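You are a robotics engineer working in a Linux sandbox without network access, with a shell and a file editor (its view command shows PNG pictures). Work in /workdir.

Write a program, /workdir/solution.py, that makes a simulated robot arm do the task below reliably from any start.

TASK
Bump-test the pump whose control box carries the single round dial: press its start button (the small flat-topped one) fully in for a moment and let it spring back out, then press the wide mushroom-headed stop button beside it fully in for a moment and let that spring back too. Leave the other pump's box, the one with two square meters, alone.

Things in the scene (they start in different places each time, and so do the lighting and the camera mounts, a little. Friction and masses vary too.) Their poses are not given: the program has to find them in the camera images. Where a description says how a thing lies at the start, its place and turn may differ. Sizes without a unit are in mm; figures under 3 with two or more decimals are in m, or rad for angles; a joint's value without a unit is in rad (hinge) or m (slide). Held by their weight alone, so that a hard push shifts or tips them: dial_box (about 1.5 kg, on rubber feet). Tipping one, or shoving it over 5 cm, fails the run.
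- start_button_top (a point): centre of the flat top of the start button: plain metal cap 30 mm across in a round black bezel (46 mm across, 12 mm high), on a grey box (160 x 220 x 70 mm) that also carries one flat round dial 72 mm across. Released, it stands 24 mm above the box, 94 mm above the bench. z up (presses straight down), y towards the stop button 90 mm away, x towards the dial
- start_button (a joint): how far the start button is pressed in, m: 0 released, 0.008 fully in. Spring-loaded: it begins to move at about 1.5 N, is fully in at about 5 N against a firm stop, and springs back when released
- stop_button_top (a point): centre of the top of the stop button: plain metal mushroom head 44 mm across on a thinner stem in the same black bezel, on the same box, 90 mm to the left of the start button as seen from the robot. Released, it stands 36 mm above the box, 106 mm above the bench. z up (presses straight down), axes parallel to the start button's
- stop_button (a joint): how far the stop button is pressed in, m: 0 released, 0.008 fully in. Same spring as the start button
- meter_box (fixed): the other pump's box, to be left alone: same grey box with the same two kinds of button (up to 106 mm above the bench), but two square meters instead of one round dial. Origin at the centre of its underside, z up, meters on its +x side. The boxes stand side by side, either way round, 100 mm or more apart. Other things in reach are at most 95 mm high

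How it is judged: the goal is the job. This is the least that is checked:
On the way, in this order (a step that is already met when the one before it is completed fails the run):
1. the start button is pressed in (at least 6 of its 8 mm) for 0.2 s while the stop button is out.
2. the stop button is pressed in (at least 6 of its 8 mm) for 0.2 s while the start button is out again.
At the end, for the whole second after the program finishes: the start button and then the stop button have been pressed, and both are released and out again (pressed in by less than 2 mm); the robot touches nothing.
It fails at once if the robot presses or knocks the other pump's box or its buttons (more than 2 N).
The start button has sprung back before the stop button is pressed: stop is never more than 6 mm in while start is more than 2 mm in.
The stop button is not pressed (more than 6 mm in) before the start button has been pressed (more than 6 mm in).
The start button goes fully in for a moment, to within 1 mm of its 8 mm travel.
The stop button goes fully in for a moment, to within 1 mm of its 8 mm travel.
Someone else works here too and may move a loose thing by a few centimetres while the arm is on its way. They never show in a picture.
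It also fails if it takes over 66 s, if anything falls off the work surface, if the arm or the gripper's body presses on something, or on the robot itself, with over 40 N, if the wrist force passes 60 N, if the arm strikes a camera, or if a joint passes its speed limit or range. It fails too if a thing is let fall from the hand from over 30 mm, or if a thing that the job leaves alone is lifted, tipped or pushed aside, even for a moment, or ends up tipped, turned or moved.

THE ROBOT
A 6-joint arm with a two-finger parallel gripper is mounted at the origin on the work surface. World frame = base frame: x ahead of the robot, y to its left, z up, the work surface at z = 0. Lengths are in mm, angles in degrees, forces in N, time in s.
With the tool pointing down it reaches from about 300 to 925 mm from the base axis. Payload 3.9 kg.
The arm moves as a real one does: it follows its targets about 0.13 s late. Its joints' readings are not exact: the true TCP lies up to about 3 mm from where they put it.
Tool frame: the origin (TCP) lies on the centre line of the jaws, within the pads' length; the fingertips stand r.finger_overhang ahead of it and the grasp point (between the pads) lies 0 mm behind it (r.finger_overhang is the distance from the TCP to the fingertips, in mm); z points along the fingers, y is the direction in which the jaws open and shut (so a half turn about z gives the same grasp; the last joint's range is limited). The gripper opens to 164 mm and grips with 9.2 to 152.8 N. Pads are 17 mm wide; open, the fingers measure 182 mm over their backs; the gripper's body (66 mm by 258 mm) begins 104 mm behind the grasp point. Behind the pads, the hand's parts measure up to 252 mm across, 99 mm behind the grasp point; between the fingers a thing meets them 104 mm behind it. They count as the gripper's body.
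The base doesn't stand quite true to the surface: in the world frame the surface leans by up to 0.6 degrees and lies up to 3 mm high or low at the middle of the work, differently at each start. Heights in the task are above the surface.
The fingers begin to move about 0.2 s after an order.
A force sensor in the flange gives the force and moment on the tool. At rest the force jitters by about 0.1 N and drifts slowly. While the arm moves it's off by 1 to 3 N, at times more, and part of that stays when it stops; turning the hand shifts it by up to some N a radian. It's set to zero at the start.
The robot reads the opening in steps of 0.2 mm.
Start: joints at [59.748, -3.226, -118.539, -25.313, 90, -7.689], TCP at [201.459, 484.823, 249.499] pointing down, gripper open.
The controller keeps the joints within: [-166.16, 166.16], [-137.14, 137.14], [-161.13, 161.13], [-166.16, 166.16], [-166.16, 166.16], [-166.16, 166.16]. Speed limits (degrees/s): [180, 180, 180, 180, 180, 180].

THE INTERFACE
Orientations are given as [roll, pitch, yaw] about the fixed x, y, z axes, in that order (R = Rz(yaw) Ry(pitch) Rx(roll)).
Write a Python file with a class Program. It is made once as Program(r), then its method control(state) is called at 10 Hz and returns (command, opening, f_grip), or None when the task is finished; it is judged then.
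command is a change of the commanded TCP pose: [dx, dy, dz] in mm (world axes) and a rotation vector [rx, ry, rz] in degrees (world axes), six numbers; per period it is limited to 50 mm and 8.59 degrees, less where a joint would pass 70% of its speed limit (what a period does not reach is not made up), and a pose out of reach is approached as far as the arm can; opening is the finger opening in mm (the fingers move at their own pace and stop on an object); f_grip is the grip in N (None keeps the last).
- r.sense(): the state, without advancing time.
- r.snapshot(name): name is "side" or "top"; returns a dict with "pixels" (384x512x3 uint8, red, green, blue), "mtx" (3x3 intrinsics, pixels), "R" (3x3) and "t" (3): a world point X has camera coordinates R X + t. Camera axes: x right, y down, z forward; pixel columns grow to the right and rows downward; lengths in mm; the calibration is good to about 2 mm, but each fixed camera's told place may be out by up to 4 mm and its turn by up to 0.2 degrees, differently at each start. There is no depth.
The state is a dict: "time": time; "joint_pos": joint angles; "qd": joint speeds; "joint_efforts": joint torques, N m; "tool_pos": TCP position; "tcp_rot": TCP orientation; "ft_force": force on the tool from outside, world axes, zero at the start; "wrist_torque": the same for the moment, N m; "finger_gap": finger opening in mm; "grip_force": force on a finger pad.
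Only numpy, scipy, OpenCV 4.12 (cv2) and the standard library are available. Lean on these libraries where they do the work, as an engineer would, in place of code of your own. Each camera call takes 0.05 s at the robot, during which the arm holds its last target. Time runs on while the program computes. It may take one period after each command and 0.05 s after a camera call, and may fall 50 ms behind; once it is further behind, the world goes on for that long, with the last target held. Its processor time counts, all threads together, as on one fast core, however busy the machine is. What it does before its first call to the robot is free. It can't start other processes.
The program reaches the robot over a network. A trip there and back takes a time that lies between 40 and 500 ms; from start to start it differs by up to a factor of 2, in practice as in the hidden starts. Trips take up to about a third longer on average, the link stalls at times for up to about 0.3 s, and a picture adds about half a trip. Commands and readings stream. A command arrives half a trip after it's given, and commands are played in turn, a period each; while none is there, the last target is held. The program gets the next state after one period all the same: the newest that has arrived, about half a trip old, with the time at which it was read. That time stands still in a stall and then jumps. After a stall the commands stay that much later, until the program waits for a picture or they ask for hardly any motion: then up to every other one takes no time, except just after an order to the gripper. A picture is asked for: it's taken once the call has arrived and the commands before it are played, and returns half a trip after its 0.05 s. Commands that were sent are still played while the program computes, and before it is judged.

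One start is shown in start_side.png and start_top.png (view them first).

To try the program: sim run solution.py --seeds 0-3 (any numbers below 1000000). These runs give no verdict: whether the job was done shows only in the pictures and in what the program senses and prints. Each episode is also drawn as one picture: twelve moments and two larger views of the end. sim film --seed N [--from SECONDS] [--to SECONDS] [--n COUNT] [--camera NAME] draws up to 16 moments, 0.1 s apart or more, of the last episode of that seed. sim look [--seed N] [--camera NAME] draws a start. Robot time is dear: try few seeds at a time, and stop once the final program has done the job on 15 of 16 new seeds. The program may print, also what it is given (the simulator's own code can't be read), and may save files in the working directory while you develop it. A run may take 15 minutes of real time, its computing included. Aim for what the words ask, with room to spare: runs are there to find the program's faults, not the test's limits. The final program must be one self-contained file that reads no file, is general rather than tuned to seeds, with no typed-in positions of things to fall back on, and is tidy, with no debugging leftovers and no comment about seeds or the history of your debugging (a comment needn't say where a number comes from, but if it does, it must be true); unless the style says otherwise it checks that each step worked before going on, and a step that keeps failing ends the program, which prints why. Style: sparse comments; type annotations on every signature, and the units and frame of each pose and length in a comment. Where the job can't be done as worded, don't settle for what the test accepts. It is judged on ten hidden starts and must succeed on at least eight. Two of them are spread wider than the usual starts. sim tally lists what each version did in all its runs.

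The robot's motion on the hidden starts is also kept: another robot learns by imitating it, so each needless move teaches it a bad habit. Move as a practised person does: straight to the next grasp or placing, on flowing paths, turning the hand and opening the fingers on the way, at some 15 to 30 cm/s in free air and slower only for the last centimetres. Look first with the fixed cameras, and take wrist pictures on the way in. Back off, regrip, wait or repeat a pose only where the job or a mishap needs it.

View /workdir/start_side.png

View /workdir/start_top.png

```bash
cd /workdir; ls -la; sim --help; sim run --help; sim look --help; sim film --help; nproc
```

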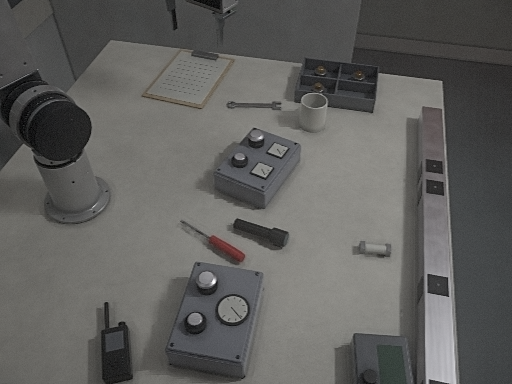

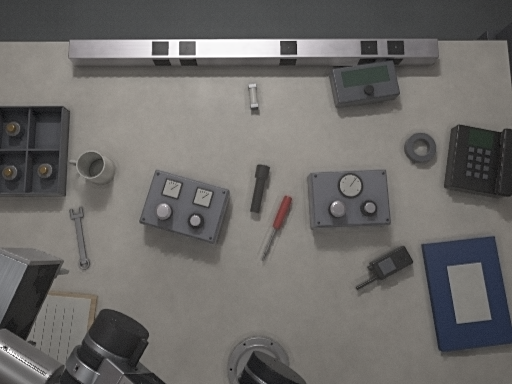

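```text
total 508
drwxr-xr-x  3 agent agent   4096 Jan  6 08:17 .
drwxr-xr-x 23 root  root    4096 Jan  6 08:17 ..
drwxr-xr-x  2 agent agent   4096 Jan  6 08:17 pics
-rw-r--r--  1 agent agent 261153 Jan  1  1970 start_side.png
-rw-r--r--  1 agent agent 245252 Jan  1  1970 start_top.png
usage: sim [-h] {run,look,film,tally} ...

positional arguments:
  {run,look,film,tally}

options:
  -h, --help            show this help message and exit
usage: sim run [-h] [--seeds SEEDS] [--film] program

positional arguments:
  program

options:
  -h, --help     show this help message and exit
  --seeds SEEDS
  --film
usage: sim look [-h] [--seed SEED] [--camera CAMERA]

options:
  -h, --help       show this help message and exit
  --seed SEED
  --camera CAMERA
usage: sim film [-h] [--seed SEED] [--from START] [--to STOP] [--n N]
                [--camera CAMERA]

options:
  -h, --help       show this help message and exit
  --seed SEED
  --from START
  --to STOP
  --n N
  --camera CAMERA
4
```

```bash
cd /workdir; mkdir -p data; cat > grab.py <<'E'
import pickle, time, os, numpy as np
class Program:
    def __init__(s, r):
        s.r=r
        print([a for a in dir(r) if not a.startswith('_')], r.finger_overhang)
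        st=r.sense(); print(st)
        d={n:r.snapshot(n) for n in('top','side')}
        print(r.sense()['time'])
        for n in d: print(n,{k:np.round(v,3).tolist() for k,v in d[n].items() if k!='pixels'}, -np.array(d[n]['R']).T@d[n]['t'])
        pickle.dump(d,open('data/g%d.pkl'%len(os.listdir('data')),'wb'))
    def control(s, st): return None
E
sim run grab.py --seeds 0-1; ls data pics; sim look --seed 2; sim tally
```

```text
seed 0: ran (2.96 s)
  peaks (forces smoothed over 0.04 s; joint_speed as a share of its limit): {'wrist_N': 0.06, 'joint_speed': 0.0}
  printed:
    ['PlanningError', 'finger_overhang', 'sense', 'snapshot'] 11.0
    {'time': 0.0, 'joint_pos': array([  59.74643876,   -3.22295095, -118.57286289,  -25.28857462,
             90.00036884,   -7.69335619]), 'qd': array([ 0.04171142, -0.06143411, -0.09572112,  0.01300348, -0.05644915,
           -0.00522534]), 'joint_efforts': array([-5.53015148e-04, -3.15032744e+01,  2.94524372e+01, -7.82598210e+00,
           -3.04445639e-02,  2.10160413e-02]), 'tool_pos': array([201.27566123, 484.48044778, 249.05861851]), 'tcp_rot': array([-1.79991423e+02,  6.07358217e-02,  6.74397993e+01]), 'ft_force': array([0., 0., 0.]), 'wrist_torque': array([-5.33934054e-05, -7.51262272e-04,  4.54446361e-04]), 'grip_force': 0.0, 'finger_gap': 164.052}
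    1.35
    top {'mtx': [[426.49, 0.0, 252.589], [0.0, 426.49, 189.236], [0.0, 0.0, 1.0]], 'R': [[-0.006, -1.0, -0.004], [-0.989, 0.006, -0.145], [0.145, 0.003, -0.989]], 't': [4.686, 514.646, 1179.74]} [ 338.40136681   -1.77190724 1241.833327  ]
    side {'mtx': [[471.867, 0.0, 256.807], [0.0, 471.867, 199.527], [0.0, 0.0, 1.0]], 'R': [[0.975, 0.222, 0.008], [0.172, -0.732, -0.659], [-0.141, 0.644, -0.752]], 't': [-497.657, -25.011, 1273.746]} [ 668.91051021 -727.80589195  945.29116197]
seed 1: ran (2.79 s)
  peaks (forces smoothed over 0.04 s; joint_speed as a share of its limit): {'wrist_N': 0.04, 'joint_speed': 0.0}
  printed:
    ['PlanningError', 'finger_overhang', 'sense', 'snapshot'] 11.0
    {'time': 0.0, 'joint_pos': array([  59.74855064,   -3.22091359, -118.57577435,  -25.2904444 ,
             90.00102843,   -7.68811649]), 'qd': array([-0.00785652, -0.00702391, -0.06592445, -0.00848154,  0.09658171,
            0.09046462]), 'joint_efforts': array([-1.77020325e-01, -3.11854448e+01,  2.96031826e+01, -7.84714495e+00,
            1.57148521e-02,  4.89648603e-02]), 'tool_pos': array([201.24784284, 484.4775122 , 249.01976066]), 'tcp_rot': array([-1.79990363e+02,  6.36997334e-02,  6.74366719e+01]), 'ft_force': array([0., 0., 0.]), 'wrist_torque': array([0.00870756, 0.0058047 , 0.0032811 ]), 'grip_force': 0.0, 'finger_gap': 164.052}
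    1.2667
    top {'mtx': [[426.49, 0.0, 252.589], [0.0, 426.49, 189.236], [0.0, 0.0, 1.0]], 'R': [[-0.02, -1.0, -0.002], [-0.989, 0.02, -0.145], [0.145, -0.001, -0.989]], 't': [24.696, 513.118, 1201.313]} [ 333.61283791   15.65000265 1263.13556202]
    side {'mtx': [[471.867, 0.0, 256.807], [0.0, 471.867, 199.527], [0.0, 0.0, 1.0]], 'R': [[0.98, 0.197, -0.027], [0.133, -0.75, -0.648], [-0.147, 0.632, -0.761]], 't': [-498.053, 1.685, 1277.059]} [ 676.21278658 -707.46952032  959.77226745]
2 run
data:
g0.pkl
g1.pkl

pics:
picture: /workdir/pics/look_1.png
version 1, grab.py: 2 runs, on seeds 0-1; peak wrist force 0 N, highest fall 0 mm, largest shift of a thing to be left alone 0 mm
The program as it stands hasn't run.
```

```bash
cd /workdir; cat > grab.py <<'E'
import pickle, os
class Program:
    def __init__(s, r):
        d={n:r.snapshot(n) for n in('top','side')}
        pickle.dump(d,open('data/g%d.pkl'%len(os.listdir('data')),'wb'))
    def control(s, st): return None
E
sim run grab.py --seeds 2-11 | grep seed; python3 -c "
import pickle,cv2,numpy as np
for n in ('top','side'):
    im=[pickle.load(open(f'data/g{i}.pkl','rb'))[n]['pixels'][...,::-1] for i in range(12)]
    cv2.imwrite(f'pics/{n}.png',np.vstack([np.hstack(im[i:i+3]) for i in range(0,12,3)]))
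"
```

View /workdir/pics/top.png

View /workdir/pics/side.png

```text
seed 2: ran (2.3 s)
seed 3: ran (2.47 s)
seed 4: ran (2.33 s)
seed 5: ran (2.93 s)
seed 6: ran (2.4 s)
seed 7: ran (2.57 s)
seed 8: ran (2.88 s)
seed 9: ran (2.58 s)
seed 10: ran (2.79 s)
seed 11: ran (2.89 s)
```

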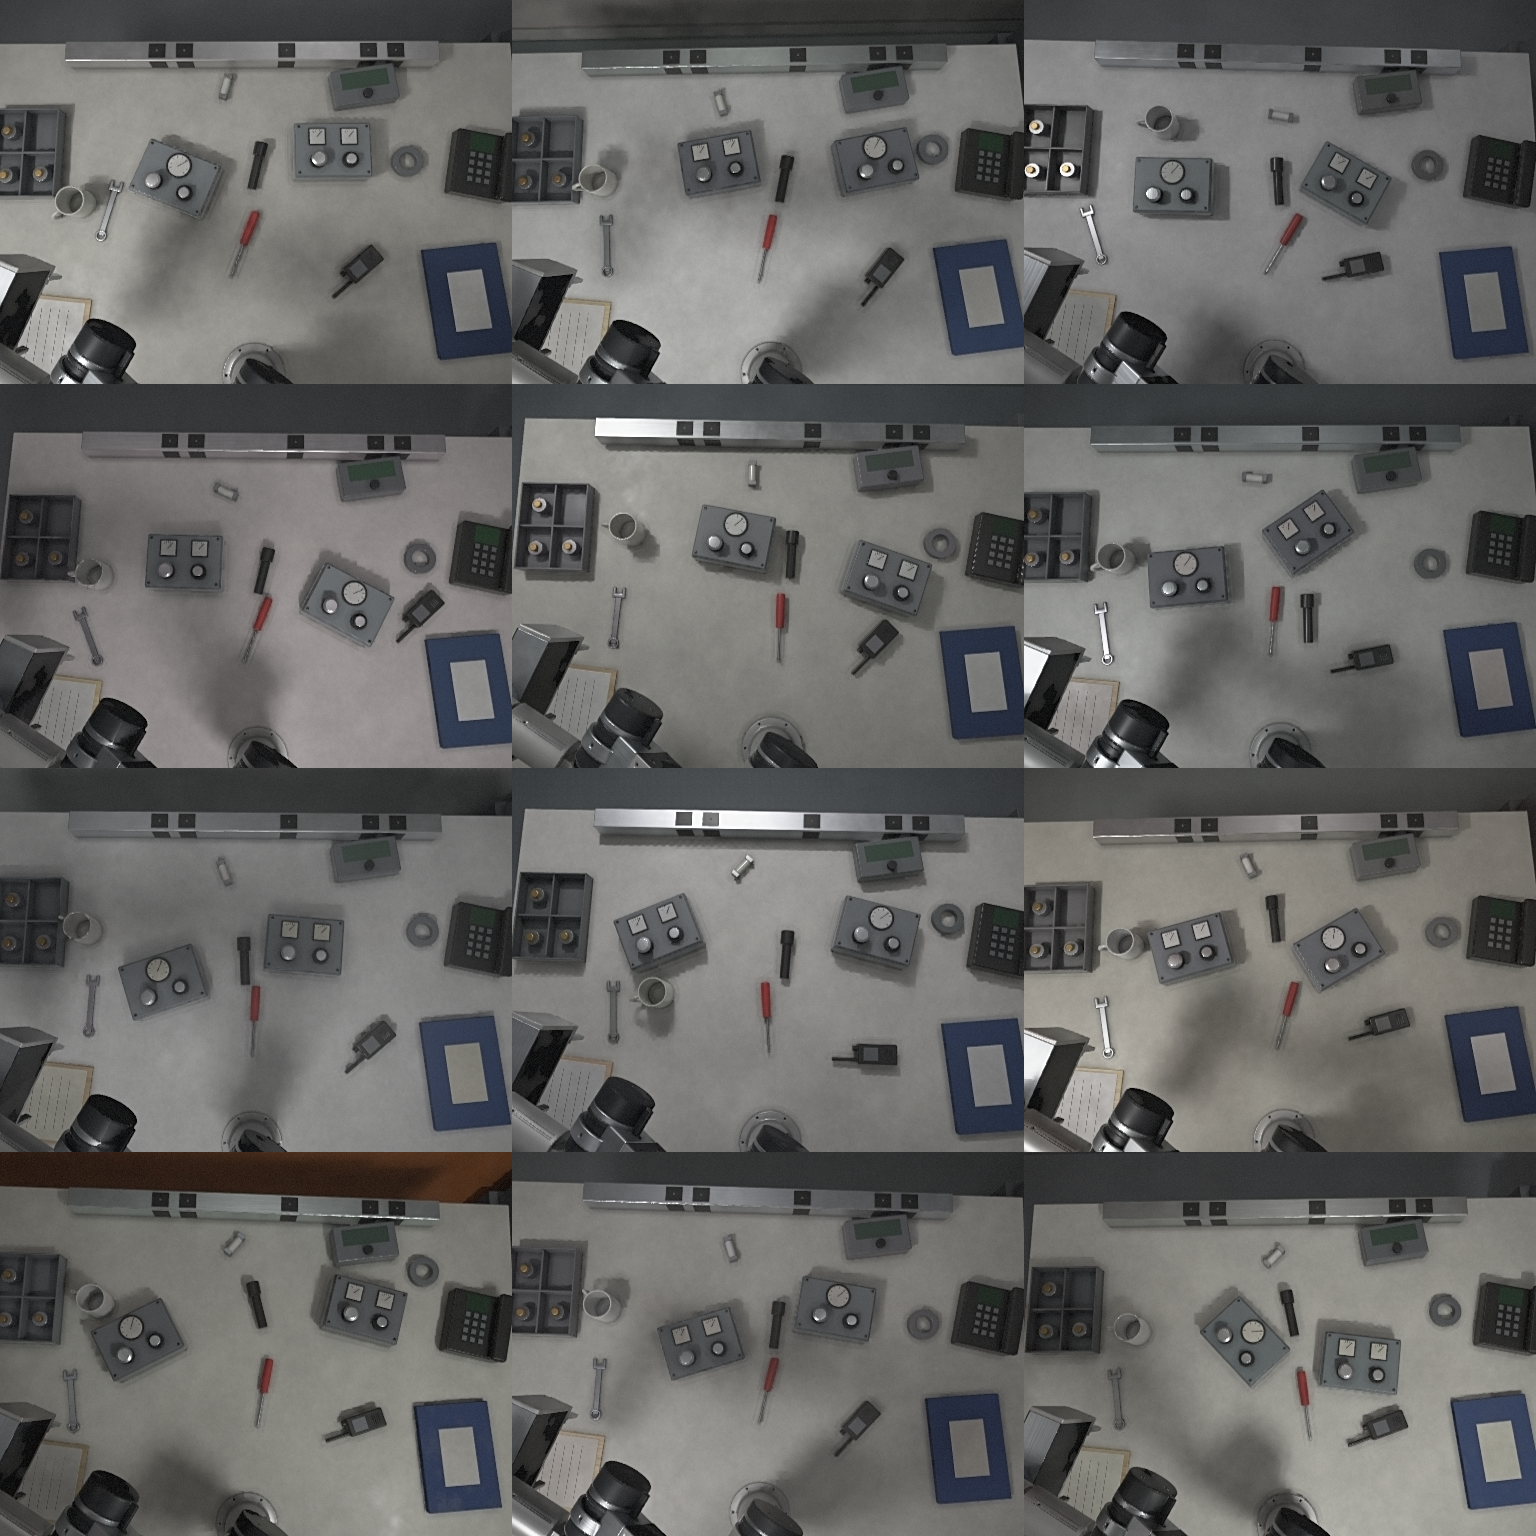

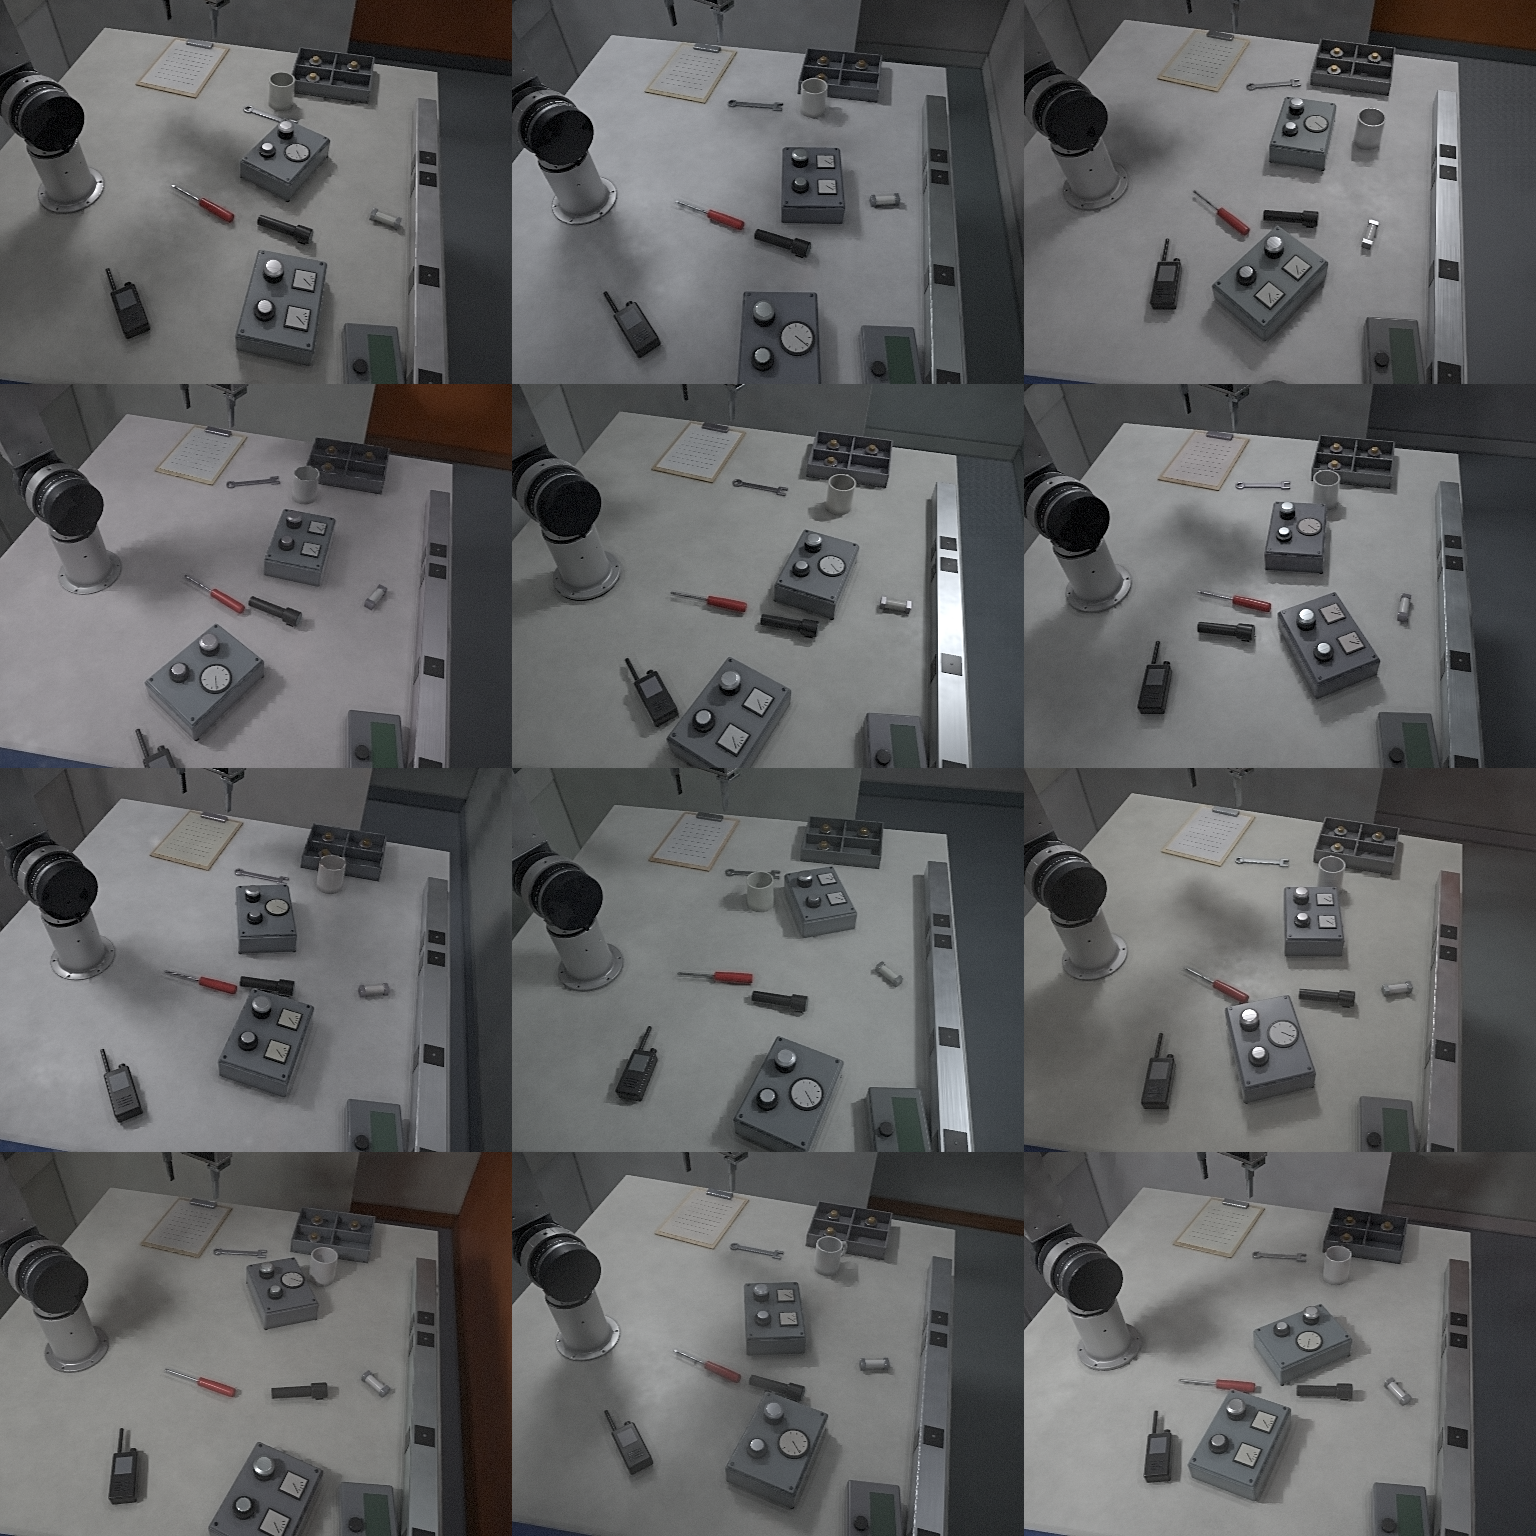

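```bash
cd /workdir; cat > rect.py <<'E'
import pickle,cv2,numpy as np
def load(i): return pickle.load(open(f'data/g{i}.pkl','rb'))
def back(c,uv,z):
    R=np.array(c['R']);C=-R.T@c['t'];d=R.T@np.linalg.solve(c['mtx'],[*uv,1]);return C+d*(z-C[2])/d[2]
def rect(c,x,y,z,half=160,s=1.2):
    n=int(2*half*s);g=half-np.arange(n)/s
    X,Y=np.meshgrid(x+g,y+g,indexing='ij');P=np.stack([X,Y,0*X+z],-1)@np.array(c['R']).T+c['t'];p=P@np.array(c['mtx']).T
    return cv2.remap(c['pixels'][...,::-1].copy(),(p[...,0]/p[...,2]).astype('f4'),(p[...,1]/p[...,2]).astype('f4'),cv2.INTER_CUBIC)
if __name__=='__main__':
    px=[(176,177),(876,160),(1174,185),(346,603),(735,537),(1187,575),(163,980),(878,930),(1338,948),(140,1340),(838,1307),(1245,1340)]
    o=[]
    for i in (0,1,2,3,6,9,10,11):
        d=load(i);p=back(d['top'],(px[i][0]%512,px[i][1]%384),70);print(p)
        o+= [rect(d[n],p[0],p[1],70) for n in ('top','side')]
    cv2.imwrite('pics/r.png',cv2.convertScaleAbs(np.vstack([np.hstack(o[i:i+4]) for i in range(0,16,4)]),alpha=1.4))
E
python3 rect.py
```

View /workdir/pics/r.png

```text
[545.78437549 214.9375853   70.        ]
[ 586.61740594 -305.31975723   70.        ]
[518.72446303 292.41080634  70.        ]
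[ 431.42177367 -242.82906274   70.        ]
[447.38070583 248.98674928  70.        ]
[502.57338206 309.77106774  70.        ]
[ 591.55483444 -209.98246751   70.        ]
[510.82164556 113.63885799  70.        ]
```

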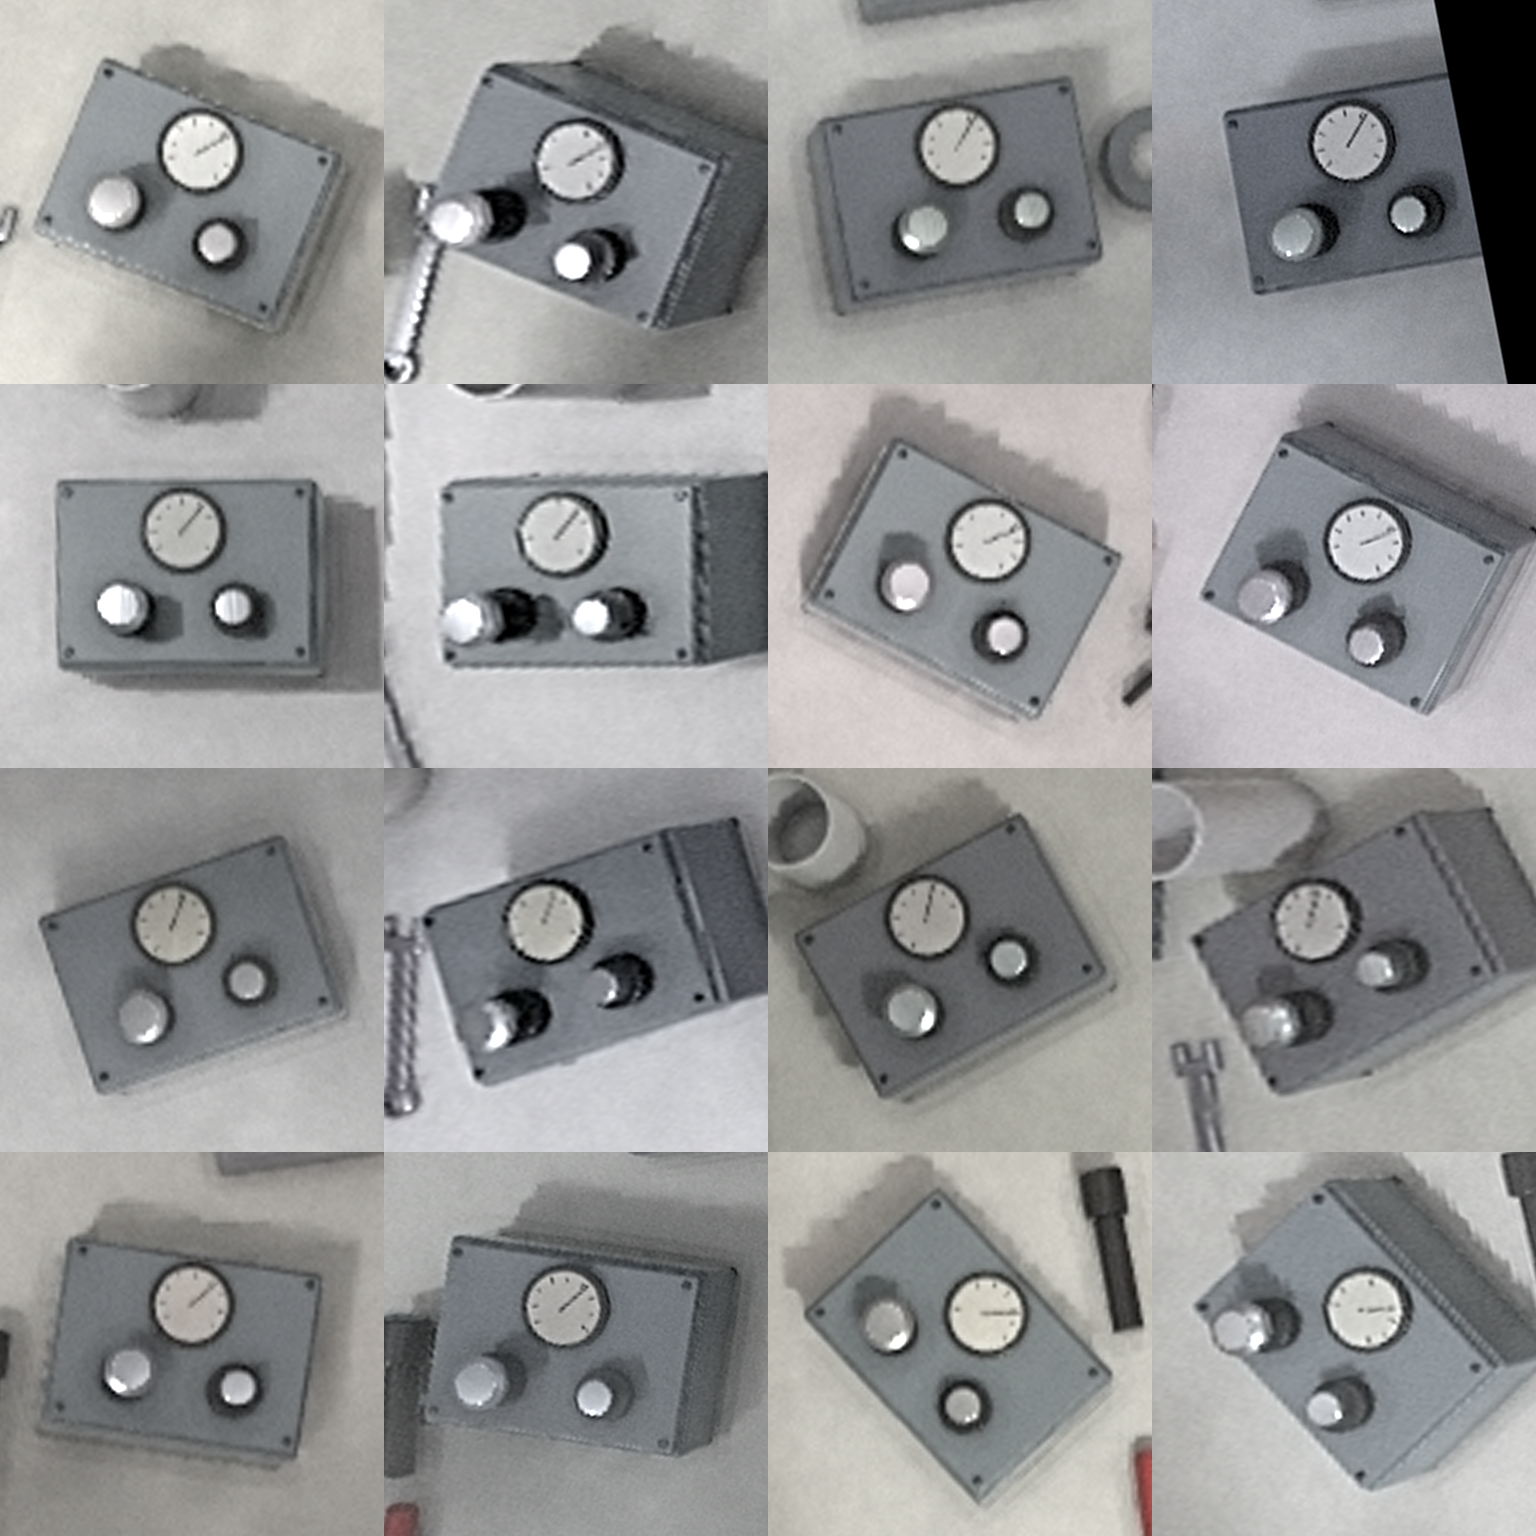

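```bash
cd /workdir; cat > vis.py <<'E'
from __future__ import annotations

from typing import Iterator, NamedTuple, Optional

import cv2
import numpy as np
from scipy.spatial.transform import Rotation

cv2.setNumThreads(1)

# Box frame, mm: origin at the centre of the underside, x towards the dial, z up.
BOX_HALF = (80.0, 110.0)
LID_Z = 70.0
DIAL = np.array([35.0, 0.0, 76.0])
START = np.array([-30.0, -45.0, 94.0])
STOP = np.array([-30.0, 45.0, 106.0])
SCREWS = [(x, y) for x in (-67.0, 67.0) for y in (-97.0, 97.0)]
# Upright cylinders in drawing order: x, y, radius, bottom, top (box frame, mm), grey level.
PARTS = [(x, y, 4.0, LID_Z, LID_Z + 1, 50) for x, y in SCREWS] + [
    (*DIAL[:2], 36.5, LID_Z, DIAL[2], 35),
    (*DIAL[:2], 32.0, DIAL[2], DIAL[2], 170),
    (*START[:2], 23.0, LID_Z, 82.0, 35),
    (*STOP[:2], 23.0, LID_Z, 82.0, 35),
    (*START[:2], 15.0, 82.0, START[2], 70),
    (*START[:2], 14.5, START[2], START[2], 160),
    (*STOP[:2], 22.0, 96.0, 103.0, 80),
    (*STOP[:2], 19.5, 103.0, STOP[2], 150),
]
LID_GREY = 95
RING = np.exp(1j * np.linspace(0, 2 * np.pi, 24, endpoint=False))
CELL = 2.0  # mm per pixel of a plan view


class Match(NamedTuple):
    score: float
    pose: np.ndarray  # dial centre x, y (world, mm) and the box's yaw (degrees)


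def box_to_world(pose: np.ndarray, points: np.ndarray) -> np.ndarray:
    """Box-frame points (mm) in the world frame (mm), for a pose as in Match."""
    c, s = np.cos(np.radians(pose[2])), np.sin(np.radians(pose[2]))
    turn = np.array([[c, -s, 0], [s, c, 0], [0, 0, 1]])
    return (points - DIAL) @ turn.T + [pose[0], pose[1], DIAL[2]]


def cylinder(x: float, y: float, radius: float, bottom: float, top: float) -> np.ndarray:
    """Points on both rims of an upright cylinder, mm, in the frame of the arguments."""
    rim = complex(x, y) + radius * RING
    return np.vstack([np.c_[rim.real, rim.imag, np.full(len(rim), z)] for z in (bottom, top)])


def contrast(grey: np.ndarray) -> np.ndarray:
    """Local contrast, bounded so that glints and lighting matter little."""
    log = np.log(grey.astype(np.float32) + 15)
    fine, coarse = (cv2.GaussianBlur(log, (0, 0), mm / CELL) for mm in (1.5, 6.0))
    return np.tanh((fine - coarse) / 0.25)


class Plan:
    """A patch of the plane of the dial's face as one camera sees it; columns run along x, rows along y."""

    def __init__(self, shot: dict, centre: np.ndarray, half: tuple[float, float]) -> None:
        # centre: world x, y in mm; half: half the patch's size along x and y, mm
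        self.shot = shot
        self.eye = -np.asarray(shot["R"]).T @ shot["t"]
        cells = np.round(np.array(half) / CELL).astype(int)
        self.corner = centre[:2] - cells * CELL
        self.size = tuple(int(n) for n in 2 * cells + 1)

    def warp(self, image: np.ndarray, border: int) -> np.ndarray:
        to_world = np.array([[CELL, 0, self.corner[0]], [0, CELL, self.corner[1]], [0, 0, DIAL[2]], [0, 0, 1]])
        to_image = self.shot["mtx"] @ np.c_[self.shot["R"], self.shot["t"]] @ to_world
        return cv2.warpPerspective(image, to_image, self.size, borderMode=border,
                                   flags=cv2.INTER_LINEAR | cv2.WARP_INVERSE_MAP)

    def picture(self) -> np.ndarray:
        return contrast(self.warp(cv2.cvtColor(self.shot["pixels"], cv2.COLOR_RGB2GRAY), cv2.BORDER_REPLICATE))

    def in_view(self) -> np.ndarray:
        return self.warp(np.ones(self.shot["pixels"].shape[:2], np.uint8), cv2.BORDER_CONSTANT)

    def paint(self, canvas: np.ndarray, points: np.ndarray, value: int, line: int = cv2.LINE_8) -> None:
        """Fill the outline of the convex body with these world points (mm)."""
        rays = points - self.eye
        flat = self.eye[:2] + rays[:, :2] * (DIAL[2] - self.eye[2]) / rays[:, 2:]
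        hull = cv2.convexHull(np.round((flat - self.corner) / CELL * 16).astype(np.int32))
        cv2.fillConvexPoly(canvas, hull, value, line, 4)

    def blank(self, value: int) -> np.ndarray:
        return np.full(self.size[::-1], value, np.uint8)
E
cat > meas.py <<'E'
from rect import *
from scipy.optimize import minimize
from scipy.ndimage import map_coordinates as mc
# measure feature circles by edge fitting, top + side
px=[(176,177),(876,160),(1174,185),(346,603),(735,537),(1187,575),(163,980),(878,930),(1338,948),(140,1340),(838,1307),(1245,1340)]
yaws=[-22,11,0,-28,-8,4,19,-12,32,30,-6,-46]
def proj(c,P):
    p=(P@np.array(c['R']).T+c['t'])@np.array(c['mtx']).T;return p[:,:2]/p[:,2:]
a=np.linspace(0,6.283,48,endpoint=False);U=np.c_[np.cos(a),np.sin(a),0*a]
def circ(c,xy,z,r,d=2,fixr=False):
    g=np.log(cv2.GaussianBlur(cv2.cvtColor(c['pixels'],cv2.COLOR_RGB2GRAY).astype('f4'),(0,0),.6)+15)
    S=lambda P:mc(g,proj(c,P).T[::-1],order=1)
    f=lambda q:-np.tanh((S([q[0],q[1],z]+U*(q[2]-d))-S([q[0],q[1],z]+U*(q[2]+d)))*2).mean()
    st=min(([xy[0]+i,xy[1]+j,r] for i in range(-12,13,2) for j in range(-12,13,2)),key=f)
    return minimize(f,st,method='Nelder-Mead',options=dict(initial_simplex=np.r_[[st],st+np.eye(3)])).x
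for i in range(12):
    d=load(i);c=d['top'];p=back(c,(px[i][0]%512,px[i][1]%384),70)[:2];e=np.exp(1j*np.radians(yaws[i]))
    w=lambda x,y:(lambda z:np.array([z.real,z.imag]))(complex(*p)+e*complex(x,y))
    D=circ(c,w(35,0),76,32);A=circ(c,w(-30,-45),94,15);B=circ(c,w(-30,45),103,21);Ds=circ(d['side'],D,76,32)
    v=complex(*(B-A)[:2]);e2=v/abs(v)/1j
    print(i,np.round([D[2],A[2],B[2],abs(v)],1),np.round(complex(*(D-A)[:2])/e2,1),np.round(np.degrees(np.angle(e2)),1),D[:2].round(1),(Ds-D).round(1))
E
python3 meas.py
```

```text
0 [30.7 15.1 20.1 87.7] (66.9+45.2j) -21.5 [578.7 207.6] [-6.2  1.5  0.4]
1 [30.6 14.2 18.8 92.3] (66+43.8j) 10.7 [ 623.6 -301.6] [  5.1 -11.3  -0.1]
2 [30.6 14.4 15.9 91.4] (65.9+45.2j) -0.2 [556.  298.7] [-2.2  1.1  0.1]
3 [30.5 14.5 18.9 91.4] (67.2+42.5j) -25.9 [ 460.2 -264.8] [1.3 1.1 0.1]
4 [30.6 14.5 16.4 90.5] (66.1+45.2j) -9.9 [627.9 115.4] [ 1.  -3.1 -0. ]
5 [30.6 14.6 19.  87.2] (67.3+44j) 5.7 [529.5 259.6] [-0.9  1.6  0.5]
6 [30.6 14.7 19.6 87.6] (66.9+44.3j) 20.0 [476.6 263.6] [3.8 3.9 0.2]
7 [30.6 14.6 20.  91.3] (67.7+43j) -12.7 [ 625.7 -297.6] [-0.5  1.   0. ]
8 [30.5 14.5 18.9 92.7] (66.3+44.2j) 29.4 [ 568.  -152.5] [-6.7 -1.2 -0.2]
9 [30.6 14.9 19.7 87.5] (67.2+43.8j) 29.7 [537.4 335.8] [-1.4 -7.  -0.3]
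10 [30.5 14.2 18.5 91.8] (66.8+42.7j) -6.7 [ 623.1 -208.4] [-0.5  5.5  0.1]
11 [30.5 14.6 19.1 87. ] (66.5+44.7j) -46.7 [535.1  91.5] [ 5.  -0.7  0. ]
```

```bash
cd /workdir; sed -i 's/\[-30.0, /[-32.0, /; s/32.0, DIAL\[2\], DIAL\[2\], 170/30.5, DIAL[2], DIAL[2], 170/; s/22.0, 96.0, 103.0, 80/22.0, 94.0, 100.0, 80/; s/19.5, 103.0, STOP\[2\], 150/19.0, 100.0, 104.0, 150/' vis.py
cat >> vis.py <<'E'


def template(shot: dict, pose: np.ndarray) -> tuple[np.ndarray, np.ndarray]:
    """How the box's lid should look at a pose (as in Match), centred on the dial, and the lid's mask."""
    plan = Plan(shot, pose, (156.0, 156.0))
    drawing, mask = plan.blank(LID_GREY), plan.blank(0)
    for *shape, grey in PARTS:
        plan.paint(drawing, box_to_world(pose, cylinder(*shape)), grey, cv2.LINE_AA)
    lid = np.array([[sx * (BOX_HALF[0] - 6), sy * (BOX_HALF[1] - 6), LID_Z] for sx in (-1, 1) for sy in (-1, 1)])
    plan.paint(mask, box_to_world(pose, lid), 1)
    return contrast(drawing) * mask, mask.astype(np.float32)


def vertex(values: np.ndarray, i: int) -> float:
    """Offset from sample i to the top of the parabola through it and its neighbours."""
    if not 0 < i < len(values) - 1:
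        return 0.0
    a, b, c = values[i - 1:i + 2]
    return float(0.5 * (a - c) / min(a - 2 * b + c, -1e-9))


def match(shot: dict, guess: np.ndarray, reach: float, turns: np.ndarray, hiding: list[np.ndarray]) -> Match:
    """Best fit within reach (mm) and turns (degrees) of a pose; hiding: convex bodies in the way (world, mm)."""
    plan = Plan(shot, guess, (156.0 + reach, 156.0 + reach))
    seen = plan.in_view()
    for body in hiding:
        plan.paint(seen, body, 0)
    seen = seen.astype(np.float32)
    picture = plan.picture() * seen
    maps = []
    for turn in turns:
        model, mask = template(shot, guess + [0, 0, turn])
        shared = cv2.matchTemplate(picture, model, cv2.TM_CCORR)
        in_picture = cv2.matchTemplate(picture ** 2, mask, cv2.TM_CCORR)
        in_model = cv2.matchTemplate(seen, model ** 2, cv2.TM_CCORR)
        floor = 0.4 * np.sum(model ** 2)  # a glimpse of a small part must not score well
        maps.append(shared / np.sqrt(np.maximum(in_picture, 1.0) * np.maximum(in_model, floor)))
    maps = np.array(maps)
    k, row, col = np.unravel_index(np.argmax(maps), maps.shape)
    shift = (np.array([col + vertex(maps[k, row], col), row + vertex(maps[k, :, col], row)]) - maps.shape[1] // 2) * CELL
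    turn = np.interp(k + vertex(maps.max(axis=(1, 2)), k), np.arange(len(turns)), turns)
    return Match(float(maps[k, row, col]), guess + [*shift, turn])


def refine(shot: dict, guess: np.ndarray, hiding: list[np.ndarray]) -> Match:
    return match(shot, guess, 12.0, np.arange(-8.0, 9.0, 2.0), hiding)


def dial_candidates(shot: dict, count: int) -> Iterator[np.ndarray]:
    """World x, y (mm) of the spots within the arm's reach that look most like a dial."""
    plan = Plan(shot, np.array([550.0, 0.0]), (400.0, 700.0))
    half = 22
    radius = np.hypot(*np.mgrid[-half:half + 1, -half:half + 1]) * CELL
    model = contrast(np.select([radius < 31, radius < 37], [170, 35], LID_GREY))
    scores = cv2.matchTemplate(plan.picture(), model, cv2.TM_CCORR)
    for _ in range(count):
        spot = cv2.minMaxLoc(scores)[3]
        cv2.circle(scores, spot, half, -1.0, -1)
        yield plan.corner + (np.array(spot) + half) * CELL
E
cat > t1.py <<'E'
from rect import load; from vis import *; import time
for i in range(12):
    d=load(i);t=time.process_time()
    ms=[match(d['top'],np.r_[c,0],6,np.arange(-90,91,10.),[]) for c in dial_candidates(d['top'],4)]
    b=max(ms,key=lambda m:m.score);a=refine(d['top'],b.pose,[]);s=refine(d['side'],a.pose,[])
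    print(i,[round(m.score,2) for m in ms],round(a.score,2),a.pose.round(1),round(s.score,2),(s.pose-a.pose).round(1),round(time.process_time()-t,2))
E
python3 t1.py
```

```text
0 [0.73, 0.35, 0.23, 0.17] 0.81 [579.2 207.7 -22.1] 0.62 [-7.   2.7 -0.8] 0.5
1 [0.73, 0.21, 0.19, 0.17] 0.74 [ 624.8 -302.    10.4] 0.72 [  4.  -10.2  -0.6] 0.38
2 [0.68, 0.3, 0.15, 0.37] 0.71 [5.567e+02 2.990e+02 2.000e-01] 0.61 [-2.4  2.7 -0.9] 0.38
3 [0.65, 0.36, 0.21, 0.21] 0.73 [ 460.7 -265.3  -27.4] 0.72 [ 0.8  2.1 -0.1] 0.38
4 [0.72, 0.34, 0.16, 0.33] 0.74 [628.8 115.2  -9.7] 0.64 [ 0.7 -1.4 -0.5] 0.38
5 [0.51, 0.36, 0.15, 0.21] 0.75 [530.2 259.7   4.5] 0.57 [-1.7  2.7 -0. ] 0.38
6 [0.75, 0.17, 0.29, 0.19] 0.76 [477.4 263.6  19.2] 0.64 [ 3.   5.9 -1.1] 0.36
7 [0.6, 0.27, 0.17, 0.2] 0.76 [ 626.4 -298.6  -14.2] 0.7 [-0.7  2.1  0.2] 0.36
8 [0.76, 0.18, 0.16, 0.33] 0.77 [ 568.3 -152.2   29.4] 0.56 [-7.  -0.6 -0.8] 0.37
9 [0.74, 0.27, 0.18, 0.2] 0.78 [538.2 336.4  28.8] 0.66 [-1.8 -5.2 -0.8] 0.39
10 [0.7, 0.17, 0.12, 0.29] 0.73 [ 624.1 -208.3   -8.6] 0.68 [-1.3  5.7  0.1] 0.39
11 [0.63, 0.38, 0.31, 0.16] 0.74 [535.9  91.9 -46.8] 0.68 [ 4.6 -0.2 -0.4] 0.39
```

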